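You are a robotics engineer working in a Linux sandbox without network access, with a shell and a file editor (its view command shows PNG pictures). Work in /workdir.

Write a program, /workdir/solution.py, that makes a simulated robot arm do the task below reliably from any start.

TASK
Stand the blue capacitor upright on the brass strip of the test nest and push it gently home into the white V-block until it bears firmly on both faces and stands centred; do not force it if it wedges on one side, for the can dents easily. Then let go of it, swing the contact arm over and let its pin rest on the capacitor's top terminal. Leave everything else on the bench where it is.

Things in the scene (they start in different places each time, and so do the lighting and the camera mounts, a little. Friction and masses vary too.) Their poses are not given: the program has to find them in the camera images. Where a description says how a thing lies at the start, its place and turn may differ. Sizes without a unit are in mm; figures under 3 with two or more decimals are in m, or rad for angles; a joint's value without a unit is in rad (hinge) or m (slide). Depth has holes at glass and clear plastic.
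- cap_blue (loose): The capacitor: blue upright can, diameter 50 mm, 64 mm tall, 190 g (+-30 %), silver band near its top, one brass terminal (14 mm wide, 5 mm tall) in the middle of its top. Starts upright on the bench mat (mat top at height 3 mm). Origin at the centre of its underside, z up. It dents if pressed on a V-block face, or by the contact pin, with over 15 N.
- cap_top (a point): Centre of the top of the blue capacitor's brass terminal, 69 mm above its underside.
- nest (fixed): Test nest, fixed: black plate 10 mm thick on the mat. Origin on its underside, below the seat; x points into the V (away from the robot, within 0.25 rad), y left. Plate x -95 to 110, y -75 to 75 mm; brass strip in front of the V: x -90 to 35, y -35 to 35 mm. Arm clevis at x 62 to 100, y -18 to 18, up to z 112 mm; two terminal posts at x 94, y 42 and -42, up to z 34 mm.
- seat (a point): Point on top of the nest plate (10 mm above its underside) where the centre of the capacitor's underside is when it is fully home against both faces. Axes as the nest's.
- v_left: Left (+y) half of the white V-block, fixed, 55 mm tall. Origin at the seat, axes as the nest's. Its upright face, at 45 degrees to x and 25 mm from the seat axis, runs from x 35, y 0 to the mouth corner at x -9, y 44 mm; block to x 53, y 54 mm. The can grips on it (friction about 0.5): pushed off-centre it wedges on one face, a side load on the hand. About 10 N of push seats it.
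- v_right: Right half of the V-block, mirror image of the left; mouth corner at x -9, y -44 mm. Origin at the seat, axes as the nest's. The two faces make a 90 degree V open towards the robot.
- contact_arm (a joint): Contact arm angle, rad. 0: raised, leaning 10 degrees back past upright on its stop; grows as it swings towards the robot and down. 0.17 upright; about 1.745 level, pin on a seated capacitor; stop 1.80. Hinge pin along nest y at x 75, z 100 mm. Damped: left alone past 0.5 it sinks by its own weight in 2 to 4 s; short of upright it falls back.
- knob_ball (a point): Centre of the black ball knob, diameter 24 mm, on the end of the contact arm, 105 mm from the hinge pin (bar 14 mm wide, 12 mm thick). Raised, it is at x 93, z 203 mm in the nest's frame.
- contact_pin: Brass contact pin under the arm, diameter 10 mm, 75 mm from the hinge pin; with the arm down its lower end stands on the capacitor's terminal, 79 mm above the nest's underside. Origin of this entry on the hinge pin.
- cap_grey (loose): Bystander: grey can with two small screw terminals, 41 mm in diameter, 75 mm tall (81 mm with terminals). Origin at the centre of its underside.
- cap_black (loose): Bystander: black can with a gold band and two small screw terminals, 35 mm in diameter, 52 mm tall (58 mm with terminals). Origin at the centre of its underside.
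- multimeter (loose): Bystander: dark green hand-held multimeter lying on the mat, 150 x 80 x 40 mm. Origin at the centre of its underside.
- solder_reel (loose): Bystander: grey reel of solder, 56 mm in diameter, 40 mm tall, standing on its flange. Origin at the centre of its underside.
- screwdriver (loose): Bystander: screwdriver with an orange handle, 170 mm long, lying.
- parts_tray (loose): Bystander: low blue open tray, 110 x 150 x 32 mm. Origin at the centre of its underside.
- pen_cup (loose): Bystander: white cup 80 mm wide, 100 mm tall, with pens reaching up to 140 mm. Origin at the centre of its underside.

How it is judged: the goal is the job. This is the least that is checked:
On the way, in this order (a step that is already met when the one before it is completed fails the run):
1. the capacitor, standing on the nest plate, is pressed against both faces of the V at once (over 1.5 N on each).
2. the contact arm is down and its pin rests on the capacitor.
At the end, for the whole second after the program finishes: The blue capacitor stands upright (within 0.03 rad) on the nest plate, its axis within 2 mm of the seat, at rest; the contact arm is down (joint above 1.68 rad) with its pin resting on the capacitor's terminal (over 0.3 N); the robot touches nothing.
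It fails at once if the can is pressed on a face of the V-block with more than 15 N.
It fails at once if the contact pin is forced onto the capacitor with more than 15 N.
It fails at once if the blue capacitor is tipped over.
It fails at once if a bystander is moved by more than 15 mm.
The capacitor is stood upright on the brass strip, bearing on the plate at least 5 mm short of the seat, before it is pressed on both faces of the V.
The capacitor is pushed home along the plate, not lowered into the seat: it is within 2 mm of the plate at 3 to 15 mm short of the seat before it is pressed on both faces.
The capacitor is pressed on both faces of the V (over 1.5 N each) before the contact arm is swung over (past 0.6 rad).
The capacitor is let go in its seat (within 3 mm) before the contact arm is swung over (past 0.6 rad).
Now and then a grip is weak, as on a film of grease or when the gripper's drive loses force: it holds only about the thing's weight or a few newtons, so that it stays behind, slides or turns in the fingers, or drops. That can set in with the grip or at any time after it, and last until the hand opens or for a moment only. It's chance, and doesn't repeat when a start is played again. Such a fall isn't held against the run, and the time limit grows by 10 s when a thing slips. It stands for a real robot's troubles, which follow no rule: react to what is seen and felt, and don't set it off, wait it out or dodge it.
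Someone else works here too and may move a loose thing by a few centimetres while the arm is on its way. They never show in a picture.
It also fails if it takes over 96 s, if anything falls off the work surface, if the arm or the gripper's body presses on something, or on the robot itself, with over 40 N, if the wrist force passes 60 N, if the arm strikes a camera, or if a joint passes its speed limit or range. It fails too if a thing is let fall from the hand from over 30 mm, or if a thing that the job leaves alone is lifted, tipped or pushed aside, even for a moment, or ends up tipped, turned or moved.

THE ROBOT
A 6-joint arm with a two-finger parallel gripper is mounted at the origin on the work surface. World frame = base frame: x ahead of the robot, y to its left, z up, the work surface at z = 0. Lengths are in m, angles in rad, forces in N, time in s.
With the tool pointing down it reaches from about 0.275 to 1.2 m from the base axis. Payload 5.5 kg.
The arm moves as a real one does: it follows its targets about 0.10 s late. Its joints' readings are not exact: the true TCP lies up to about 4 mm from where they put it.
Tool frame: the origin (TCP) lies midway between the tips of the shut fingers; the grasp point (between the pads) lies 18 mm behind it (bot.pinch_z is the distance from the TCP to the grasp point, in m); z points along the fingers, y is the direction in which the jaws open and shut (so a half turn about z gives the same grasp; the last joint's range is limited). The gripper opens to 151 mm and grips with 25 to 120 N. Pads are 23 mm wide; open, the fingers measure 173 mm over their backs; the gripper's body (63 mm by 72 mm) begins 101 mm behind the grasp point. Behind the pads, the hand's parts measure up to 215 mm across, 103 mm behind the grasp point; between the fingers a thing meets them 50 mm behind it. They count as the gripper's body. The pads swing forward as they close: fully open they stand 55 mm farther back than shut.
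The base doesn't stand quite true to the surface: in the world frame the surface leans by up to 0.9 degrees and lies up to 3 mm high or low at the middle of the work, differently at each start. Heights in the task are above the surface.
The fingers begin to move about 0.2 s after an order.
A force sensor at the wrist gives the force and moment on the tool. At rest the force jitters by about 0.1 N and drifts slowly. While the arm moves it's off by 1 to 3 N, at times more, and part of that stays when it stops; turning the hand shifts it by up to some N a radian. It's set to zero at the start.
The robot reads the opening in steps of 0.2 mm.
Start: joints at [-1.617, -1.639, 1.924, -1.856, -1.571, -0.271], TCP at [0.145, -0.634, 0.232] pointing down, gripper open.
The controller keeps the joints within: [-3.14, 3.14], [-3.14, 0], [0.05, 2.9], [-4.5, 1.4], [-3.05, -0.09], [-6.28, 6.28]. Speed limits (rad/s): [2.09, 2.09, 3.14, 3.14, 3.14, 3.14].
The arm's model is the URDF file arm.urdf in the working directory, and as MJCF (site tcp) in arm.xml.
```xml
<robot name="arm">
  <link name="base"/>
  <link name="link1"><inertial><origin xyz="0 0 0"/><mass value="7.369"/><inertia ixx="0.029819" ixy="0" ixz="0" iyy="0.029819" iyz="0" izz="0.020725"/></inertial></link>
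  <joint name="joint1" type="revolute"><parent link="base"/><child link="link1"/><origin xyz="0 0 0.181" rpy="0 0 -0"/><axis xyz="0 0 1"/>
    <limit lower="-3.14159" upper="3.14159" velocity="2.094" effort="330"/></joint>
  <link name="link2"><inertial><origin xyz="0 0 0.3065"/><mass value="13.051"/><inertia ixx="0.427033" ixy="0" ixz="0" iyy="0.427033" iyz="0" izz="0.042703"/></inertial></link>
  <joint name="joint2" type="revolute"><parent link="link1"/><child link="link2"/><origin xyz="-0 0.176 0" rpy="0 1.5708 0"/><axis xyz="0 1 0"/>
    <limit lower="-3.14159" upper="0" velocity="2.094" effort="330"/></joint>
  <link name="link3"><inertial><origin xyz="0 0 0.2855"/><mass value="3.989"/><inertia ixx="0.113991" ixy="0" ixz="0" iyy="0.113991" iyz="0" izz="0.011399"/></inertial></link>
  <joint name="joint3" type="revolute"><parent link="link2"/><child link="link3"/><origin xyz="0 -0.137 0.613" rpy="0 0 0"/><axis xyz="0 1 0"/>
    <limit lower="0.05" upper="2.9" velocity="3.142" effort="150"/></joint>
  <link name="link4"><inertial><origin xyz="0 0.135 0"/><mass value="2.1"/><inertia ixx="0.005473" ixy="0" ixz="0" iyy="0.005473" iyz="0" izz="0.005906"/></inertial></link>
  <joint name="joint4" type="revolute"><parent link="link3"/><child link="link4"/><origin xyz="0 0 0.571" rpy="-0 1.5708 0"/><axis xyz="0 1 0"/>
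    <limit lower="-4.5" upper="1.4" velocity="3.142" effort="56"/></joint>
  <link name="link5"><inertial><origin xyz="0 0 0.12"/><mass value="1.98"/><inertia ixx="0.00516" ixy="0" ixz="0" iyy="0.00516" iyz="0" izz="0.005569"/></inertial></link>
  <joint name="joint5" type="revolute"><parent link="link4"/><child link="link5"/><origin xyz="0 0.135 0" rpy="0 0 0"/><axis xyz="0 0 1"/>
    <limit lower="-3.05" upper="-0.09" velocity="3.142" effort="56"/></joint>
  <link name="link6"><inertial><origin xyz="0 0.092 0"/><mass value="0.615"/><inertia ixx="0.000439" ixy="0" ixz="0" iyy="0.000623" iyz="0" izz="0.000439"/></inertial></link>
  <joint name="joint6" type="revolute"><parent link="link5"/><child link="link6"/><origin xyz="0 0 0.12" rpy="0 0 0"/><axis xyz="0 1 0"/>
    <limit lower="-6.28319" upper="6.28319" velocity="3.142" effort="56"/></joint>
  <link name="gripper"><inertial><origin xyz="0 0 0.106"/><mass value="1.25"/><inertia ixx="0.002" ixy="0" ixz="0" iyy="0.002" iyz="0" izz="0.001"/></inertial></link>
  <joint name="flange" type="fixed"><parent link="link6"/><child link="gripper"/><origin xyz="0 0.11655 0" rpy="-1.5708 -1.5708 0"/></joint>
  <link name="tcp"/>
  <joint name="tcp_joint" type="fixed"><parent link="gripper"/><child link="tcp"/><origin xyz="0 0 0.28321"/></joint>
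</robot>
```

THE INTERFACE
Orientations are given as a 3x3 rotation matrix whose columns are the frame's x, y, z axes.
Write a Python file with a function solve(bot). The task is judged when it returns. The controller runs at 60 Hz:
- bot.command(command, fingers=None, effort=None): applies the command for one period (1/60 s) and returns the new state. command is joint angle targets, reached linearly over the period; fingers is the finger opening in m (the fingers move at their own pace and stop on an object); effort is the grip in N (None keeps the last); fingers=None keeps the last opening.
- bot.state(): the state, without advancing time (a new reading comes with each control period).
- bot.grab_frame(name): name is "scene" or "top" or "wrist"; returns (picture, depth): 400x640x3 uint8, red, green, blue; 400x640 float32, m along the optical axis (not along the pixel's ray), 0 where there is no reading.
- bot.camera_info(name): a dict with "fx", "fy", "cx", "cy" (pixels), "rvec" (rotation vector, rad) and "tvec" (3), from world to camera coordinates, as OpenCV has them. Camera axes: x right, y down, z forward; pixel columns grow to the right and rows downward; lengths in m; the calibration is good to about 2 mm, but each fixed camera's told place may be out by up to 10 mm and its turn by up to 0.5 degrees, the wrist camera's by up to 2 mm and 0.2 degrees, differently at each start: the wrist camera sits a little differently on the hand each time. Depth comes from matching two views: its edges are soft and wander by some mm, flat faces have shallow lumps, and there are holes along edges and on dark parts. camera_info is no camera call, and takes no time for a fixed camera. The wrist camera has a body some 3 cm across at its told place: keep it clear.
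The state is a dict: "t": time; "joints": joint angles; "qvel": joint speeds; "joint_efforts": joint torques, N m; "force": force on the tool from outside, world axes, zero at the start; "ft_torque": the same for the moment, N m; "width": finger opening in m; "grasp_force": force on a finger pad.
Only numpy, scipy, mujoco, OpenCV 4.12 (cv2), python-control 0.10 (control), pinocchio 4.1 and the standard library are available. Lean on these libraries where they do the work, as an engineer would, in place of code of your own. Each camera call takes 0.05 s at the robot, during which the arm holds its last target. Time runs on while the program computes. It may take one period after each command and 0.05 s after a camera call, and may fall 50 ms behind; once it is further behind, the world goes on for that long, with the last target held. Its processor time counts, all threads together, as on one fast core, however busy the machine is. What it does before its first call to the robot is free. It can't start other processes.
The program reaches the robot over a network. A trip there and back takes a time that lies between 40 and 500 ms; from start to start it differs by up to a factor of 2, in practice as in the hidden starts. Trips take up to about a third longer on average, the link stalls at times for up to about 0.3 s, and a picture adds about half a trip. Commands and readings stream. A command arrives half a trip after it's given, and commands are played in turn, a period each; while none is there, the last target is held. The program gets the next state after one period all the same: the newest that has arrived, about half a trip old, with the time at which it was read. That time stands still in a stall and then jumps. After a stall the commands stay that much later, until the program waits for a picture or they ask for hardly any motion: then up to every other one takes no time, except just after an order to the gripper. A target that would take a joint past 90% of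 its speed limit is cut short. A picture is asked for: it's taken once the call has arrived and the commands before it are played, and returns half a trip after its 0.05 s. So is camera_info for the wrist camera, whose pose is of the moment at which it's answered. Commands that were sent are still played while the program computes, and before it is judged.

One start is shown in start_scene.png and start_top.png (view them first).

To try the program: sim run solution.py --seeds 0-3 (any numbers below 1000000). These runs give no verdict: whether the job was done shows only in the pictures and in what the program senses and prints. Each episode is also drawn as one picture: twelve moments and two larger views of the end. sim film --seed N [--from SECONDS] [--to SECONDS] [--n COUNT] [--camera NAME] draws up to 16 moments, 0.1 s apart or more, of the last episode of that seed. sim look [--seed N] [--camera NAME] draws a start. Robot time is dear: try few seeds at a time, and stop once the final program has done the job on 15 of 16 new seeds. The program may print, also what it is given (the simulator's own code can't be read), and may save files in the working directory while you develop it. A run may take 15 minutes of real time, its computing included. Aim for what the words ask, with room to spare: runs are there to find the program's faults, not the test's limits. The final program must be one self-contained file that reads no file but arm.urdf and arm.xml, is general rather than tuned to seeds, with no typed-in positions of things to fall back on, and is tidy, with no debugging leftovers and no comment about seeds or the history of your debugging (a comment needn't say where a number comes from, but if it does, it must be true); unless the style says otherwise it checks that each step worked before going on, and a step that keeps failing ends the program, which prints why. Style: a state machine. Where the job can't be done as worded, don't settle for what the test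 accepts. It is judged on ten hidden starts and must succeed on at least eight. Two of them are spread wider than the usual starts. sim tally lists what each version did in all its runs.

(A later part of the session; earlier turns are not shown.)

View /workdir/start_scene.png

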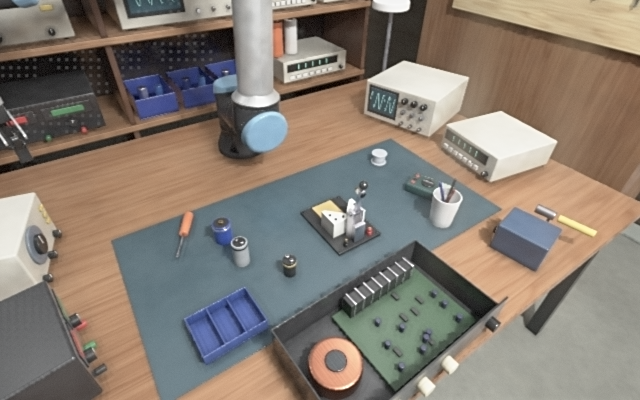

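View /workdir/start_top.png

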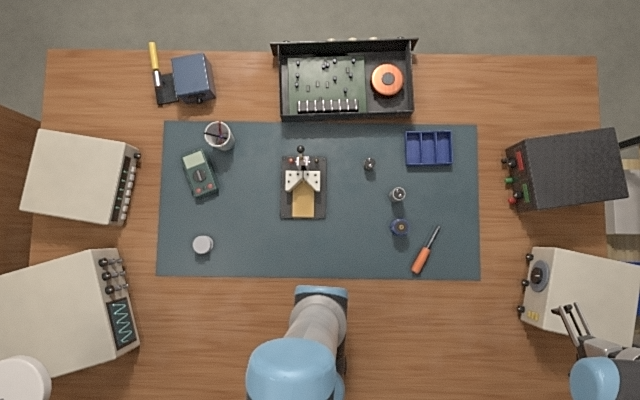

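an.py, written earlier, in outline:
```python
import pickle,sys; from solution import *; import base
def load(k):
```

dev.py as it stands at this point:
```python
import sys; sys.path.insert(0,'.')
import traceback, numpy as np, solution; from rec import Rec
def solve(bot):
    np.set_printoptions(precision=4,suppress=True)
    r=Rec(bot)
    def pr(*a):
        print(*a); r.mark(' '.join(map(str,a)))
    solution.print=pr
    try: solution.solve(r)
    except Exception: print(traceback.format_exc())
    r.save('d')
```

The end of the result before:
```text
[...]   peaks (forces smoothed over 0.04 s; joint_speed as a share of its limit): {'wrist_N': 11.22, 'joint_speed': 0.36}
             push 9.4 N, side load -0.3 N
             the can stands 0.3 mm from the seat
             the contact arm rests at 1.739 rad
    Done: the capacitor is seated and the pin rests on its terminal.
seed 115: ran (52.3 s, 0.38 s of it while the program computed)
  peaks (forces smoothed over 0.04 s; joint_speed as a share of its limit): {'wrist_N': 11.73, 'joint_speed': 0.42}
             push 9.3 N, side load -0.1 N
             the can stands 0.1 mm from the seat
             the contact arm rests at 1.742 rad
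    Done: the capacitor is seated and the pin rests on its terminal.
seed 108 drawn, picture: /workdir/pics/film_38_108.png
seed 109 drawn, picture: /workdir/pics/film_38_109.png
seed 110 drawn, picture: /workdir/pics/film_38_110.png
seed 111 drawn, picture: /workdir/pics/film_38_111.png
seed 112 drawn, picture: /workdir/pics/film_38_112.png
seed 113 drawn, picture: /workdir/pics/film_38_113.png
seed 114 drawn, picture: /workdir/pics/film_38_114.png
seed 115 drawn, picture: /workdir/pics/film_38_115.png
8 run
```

```bash
cd /workdir; sim film --seed 101 --from 12 --to 42 --n 16 --camera top; sim film --seed 112 --from 10 --to 42 --n 16 --camera top; ls -t pics | head -3
```

View /workdir/pics/part_0_106.png

View /workdir/pics/film_38_112.png

```text
picture: /workdir/pics/part_1_101.png
picture: /workdir/pics/part_2_112.png
part_2_112.png
part_1_101.png
film_38_115.png
```

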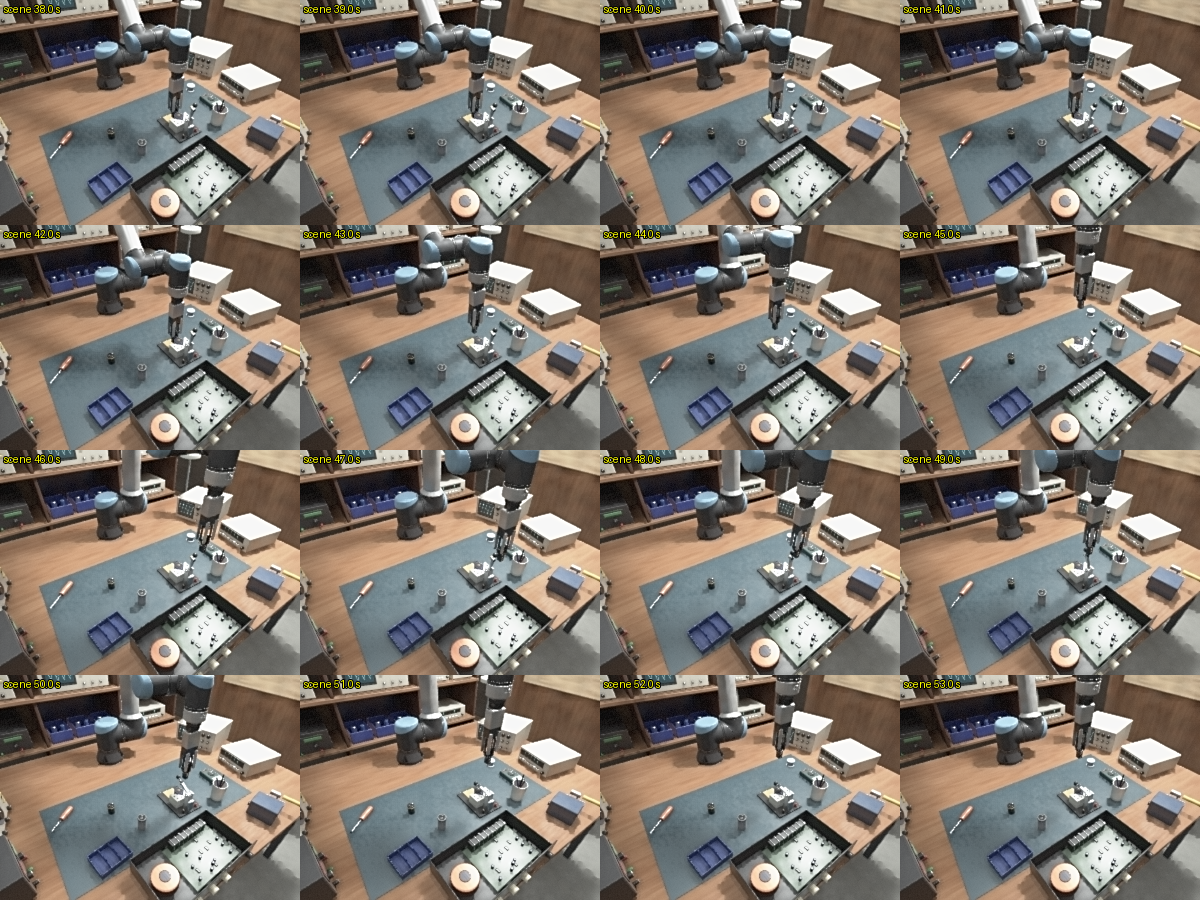

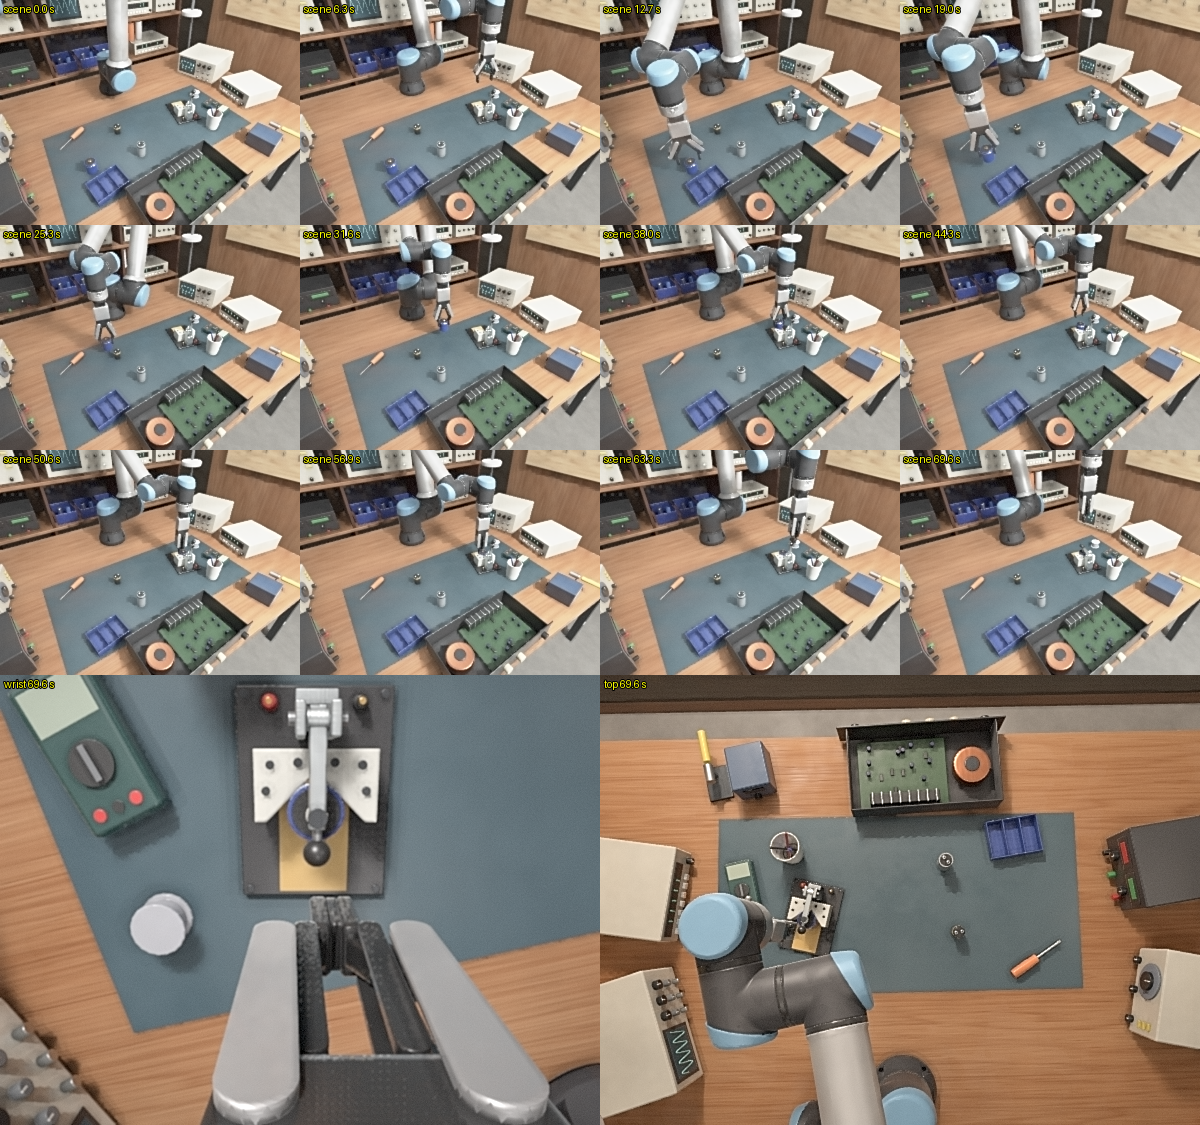

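View /workdir/pics/part_1_101.png

```bash
cd /workdir; sim film --seed 101 --from 14 --to 29 --n 16 --camera wrist; sim tally | tail -40
```

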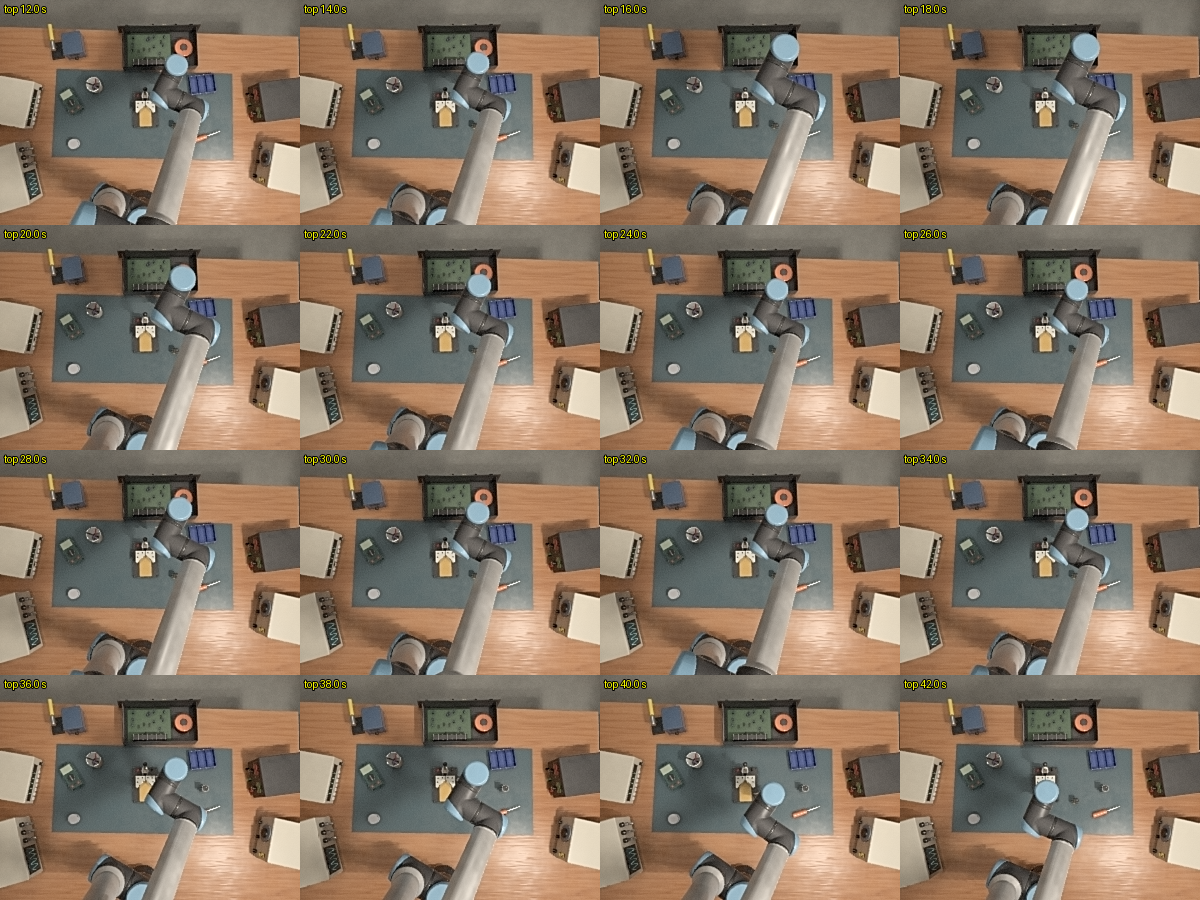

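```text
picture: /workdir/pics/part_3_101.png
version 1, probe0.py: 2 runs, on seeds 0-1; peak wrist force 0 N, highest fall 0 mm, largest shift of a thing to be left alone 0 mm
version 2, probe1.py: 1 runs, on seeds 1; peak wrist force 3 N, highest fall 0 mm, largest shift of a thing to be left alone 0 mm
version 3, dev.py: 11 runs, on seeds 1-11; peak wrist force 12 N, highest fall 2 mm, largest shift of a thing to be left alone 0 mm
version 4, inj.py: 4 runs, on seeds 2-5; peak wrist force 11 N, highest fall 7 mm, largest shift of a thing to be left alone 0 mm
version 5, inj.py: 4 runs, on seeds 2-5; peak wrist force 12 N, highest fall 11 mm, largest shift of a thing to be left alone 0 mm
version 6, solution.py as it stands: 16 runs, on seeds 100-115; peak wrist force 13 N, highest fall 0 mm, largest shift of a thing to be left alone 0 mm
```

View /workdir/pics/part_3_101.png

```bash
cd /workdir; python - <<'E'
s=open('dev.py').read()
s=s.replace("    try: sol","""    rt=solution.Bench.route
    def route(b,a,g):
        x=rt(b,a,g); r.infos_maps.append((b.heights.copy(),a,g,x)); print('route',a[:2],g[:2],x); return x
    r.infos_maps=[]; solution.Bench.route=route
    try: sol""").replace("    r.save('d')","    r.save('d'); import pickle; pickle.dump(r.infos_maps,open('maps.pkl','wb'))")
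open('dev.py','w').write(s)
E
sim run dev.py --seeds 101
cat > an8.py <<'E'
from an import *
M=pickle.load(open('maps.pkl','rb')); b=Bench(); T=[]
for h,a,g,x in M[:4]:
    im=cv2.applyColorMap(np.clip(h/.12*255,0,255).astype(np.uint8),cv2.COLORMAP_TURBO); im[h==0]=255
    for p,c in((a,(255,0,0)),(g,(0,0,255)),(x[0],(0,160,0))): im[b.cell(p)]=c
    T.append(cv2.resize(im[::-1,::-1],None,fx=4,fy=4,interpolation=0))
T+=[T[0]*0]*(4-len(T)); cv2.imwrite('m.png',np.vstack([np.hstack(T[:2]),np.hstack(T[2:])]))
E
python an8.py
```

View /workdir/m.png

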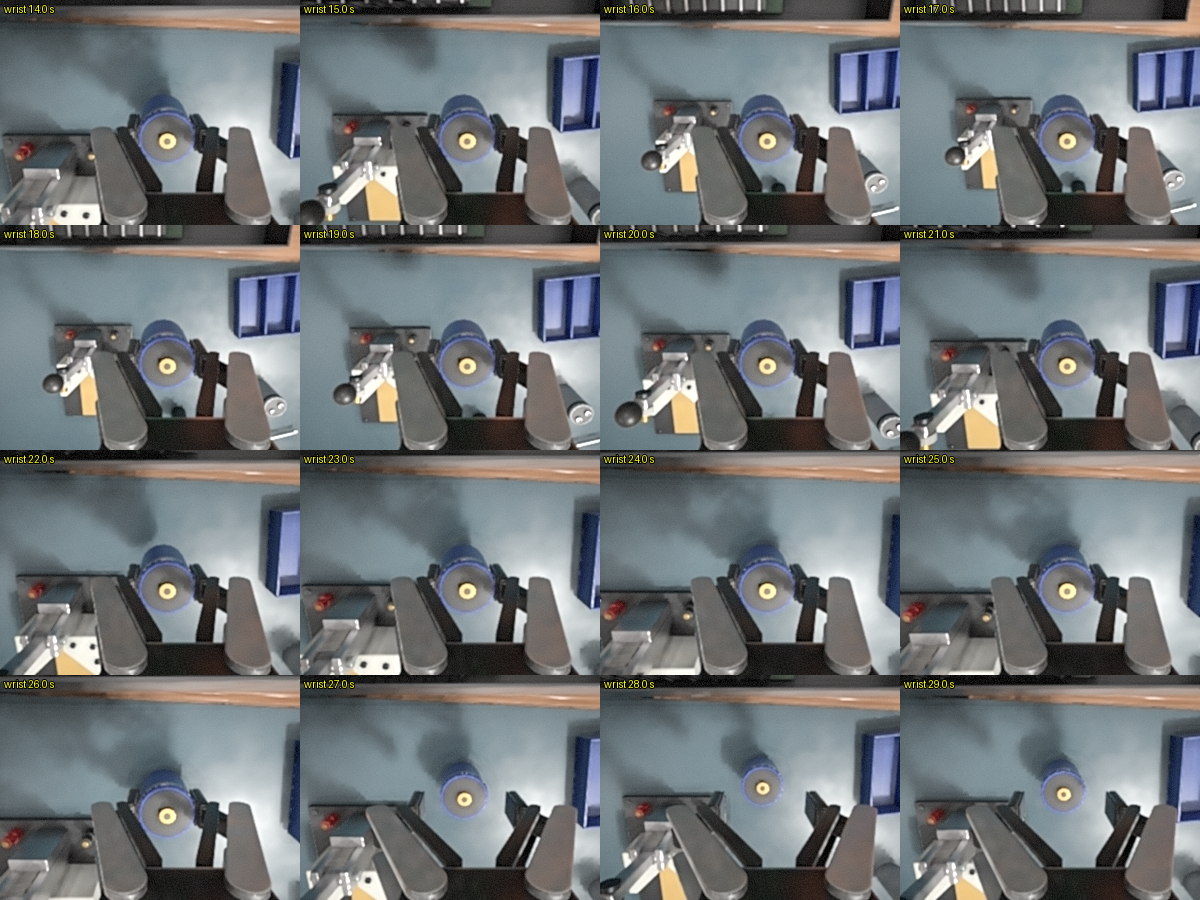

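```text
seed 101: ran (73.94 s, 0.59 s of it while the program computed)
  peaks (forces smoothed over 0.04 s; joint_speed as a share of its limit): {'wrist_N': 10.06, 'joint_speed': 0.41}
  printed:
      0.0 s  survey
      0.8 s  locate_nest
      7.2 s  locate_can
      7.8 s  approach
      9.8 s  grasp
     12.6 s  lift
     13.1 s  carry
    route [ 0.6978 -0.122 ] [ 0.489  -0.0071] (array([ 0.489 , -0.0071]), np.float64(0.18185922414346029))
     16.4 s  carry
             the can slipped
     16.9 s  put_down
     26.0 s  release
     27.5 s  locate_can
     28.0 s  approach
     29.4 s  grasp
     32.2 s  lift
     32.8 s  carry
    route [ 0.6984 -0.1223] [ 0.489  -0.0071] (array([ 0.489 , -0.0071]), np.float64(0.11272724692492828))
     35.0 s  carry
    route [ 0.6961 -0.1215] [ 0.489  -0.0071] (array([ 0.489 , -0.0071]), np.float64(0.17675169219354822))
     36.6 s  carry
    route [ 0.6947 -0.121 ] [ 0.489  -0.0071] (array([ 0.489 , -0.0071]), np.float64(0.17675169219354822))
     40.3 s  carry
     40.7 s  stand
     45.5 s  put_down
     47.0 s  release
     48.6 s  locate_can
     49.1 s  get_behind
     51.9 s  slide
     56.0 s  press
             push 9.4 N, side load -0.2 N
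     61.5 s  back_off
     62.5 s  check_seat
             the can stands 0.0 mm from the seat
     63.1 s  swing
     71.1 s  check_arm
             the contact arm rests at 1.739 rad
    Done: the capacitor is seated and the pin rests on its terminal.
    saved data/d_74096.pkl
seed 101 drawn, picture: /workdir/pics/film_39_101.png
1 run
```

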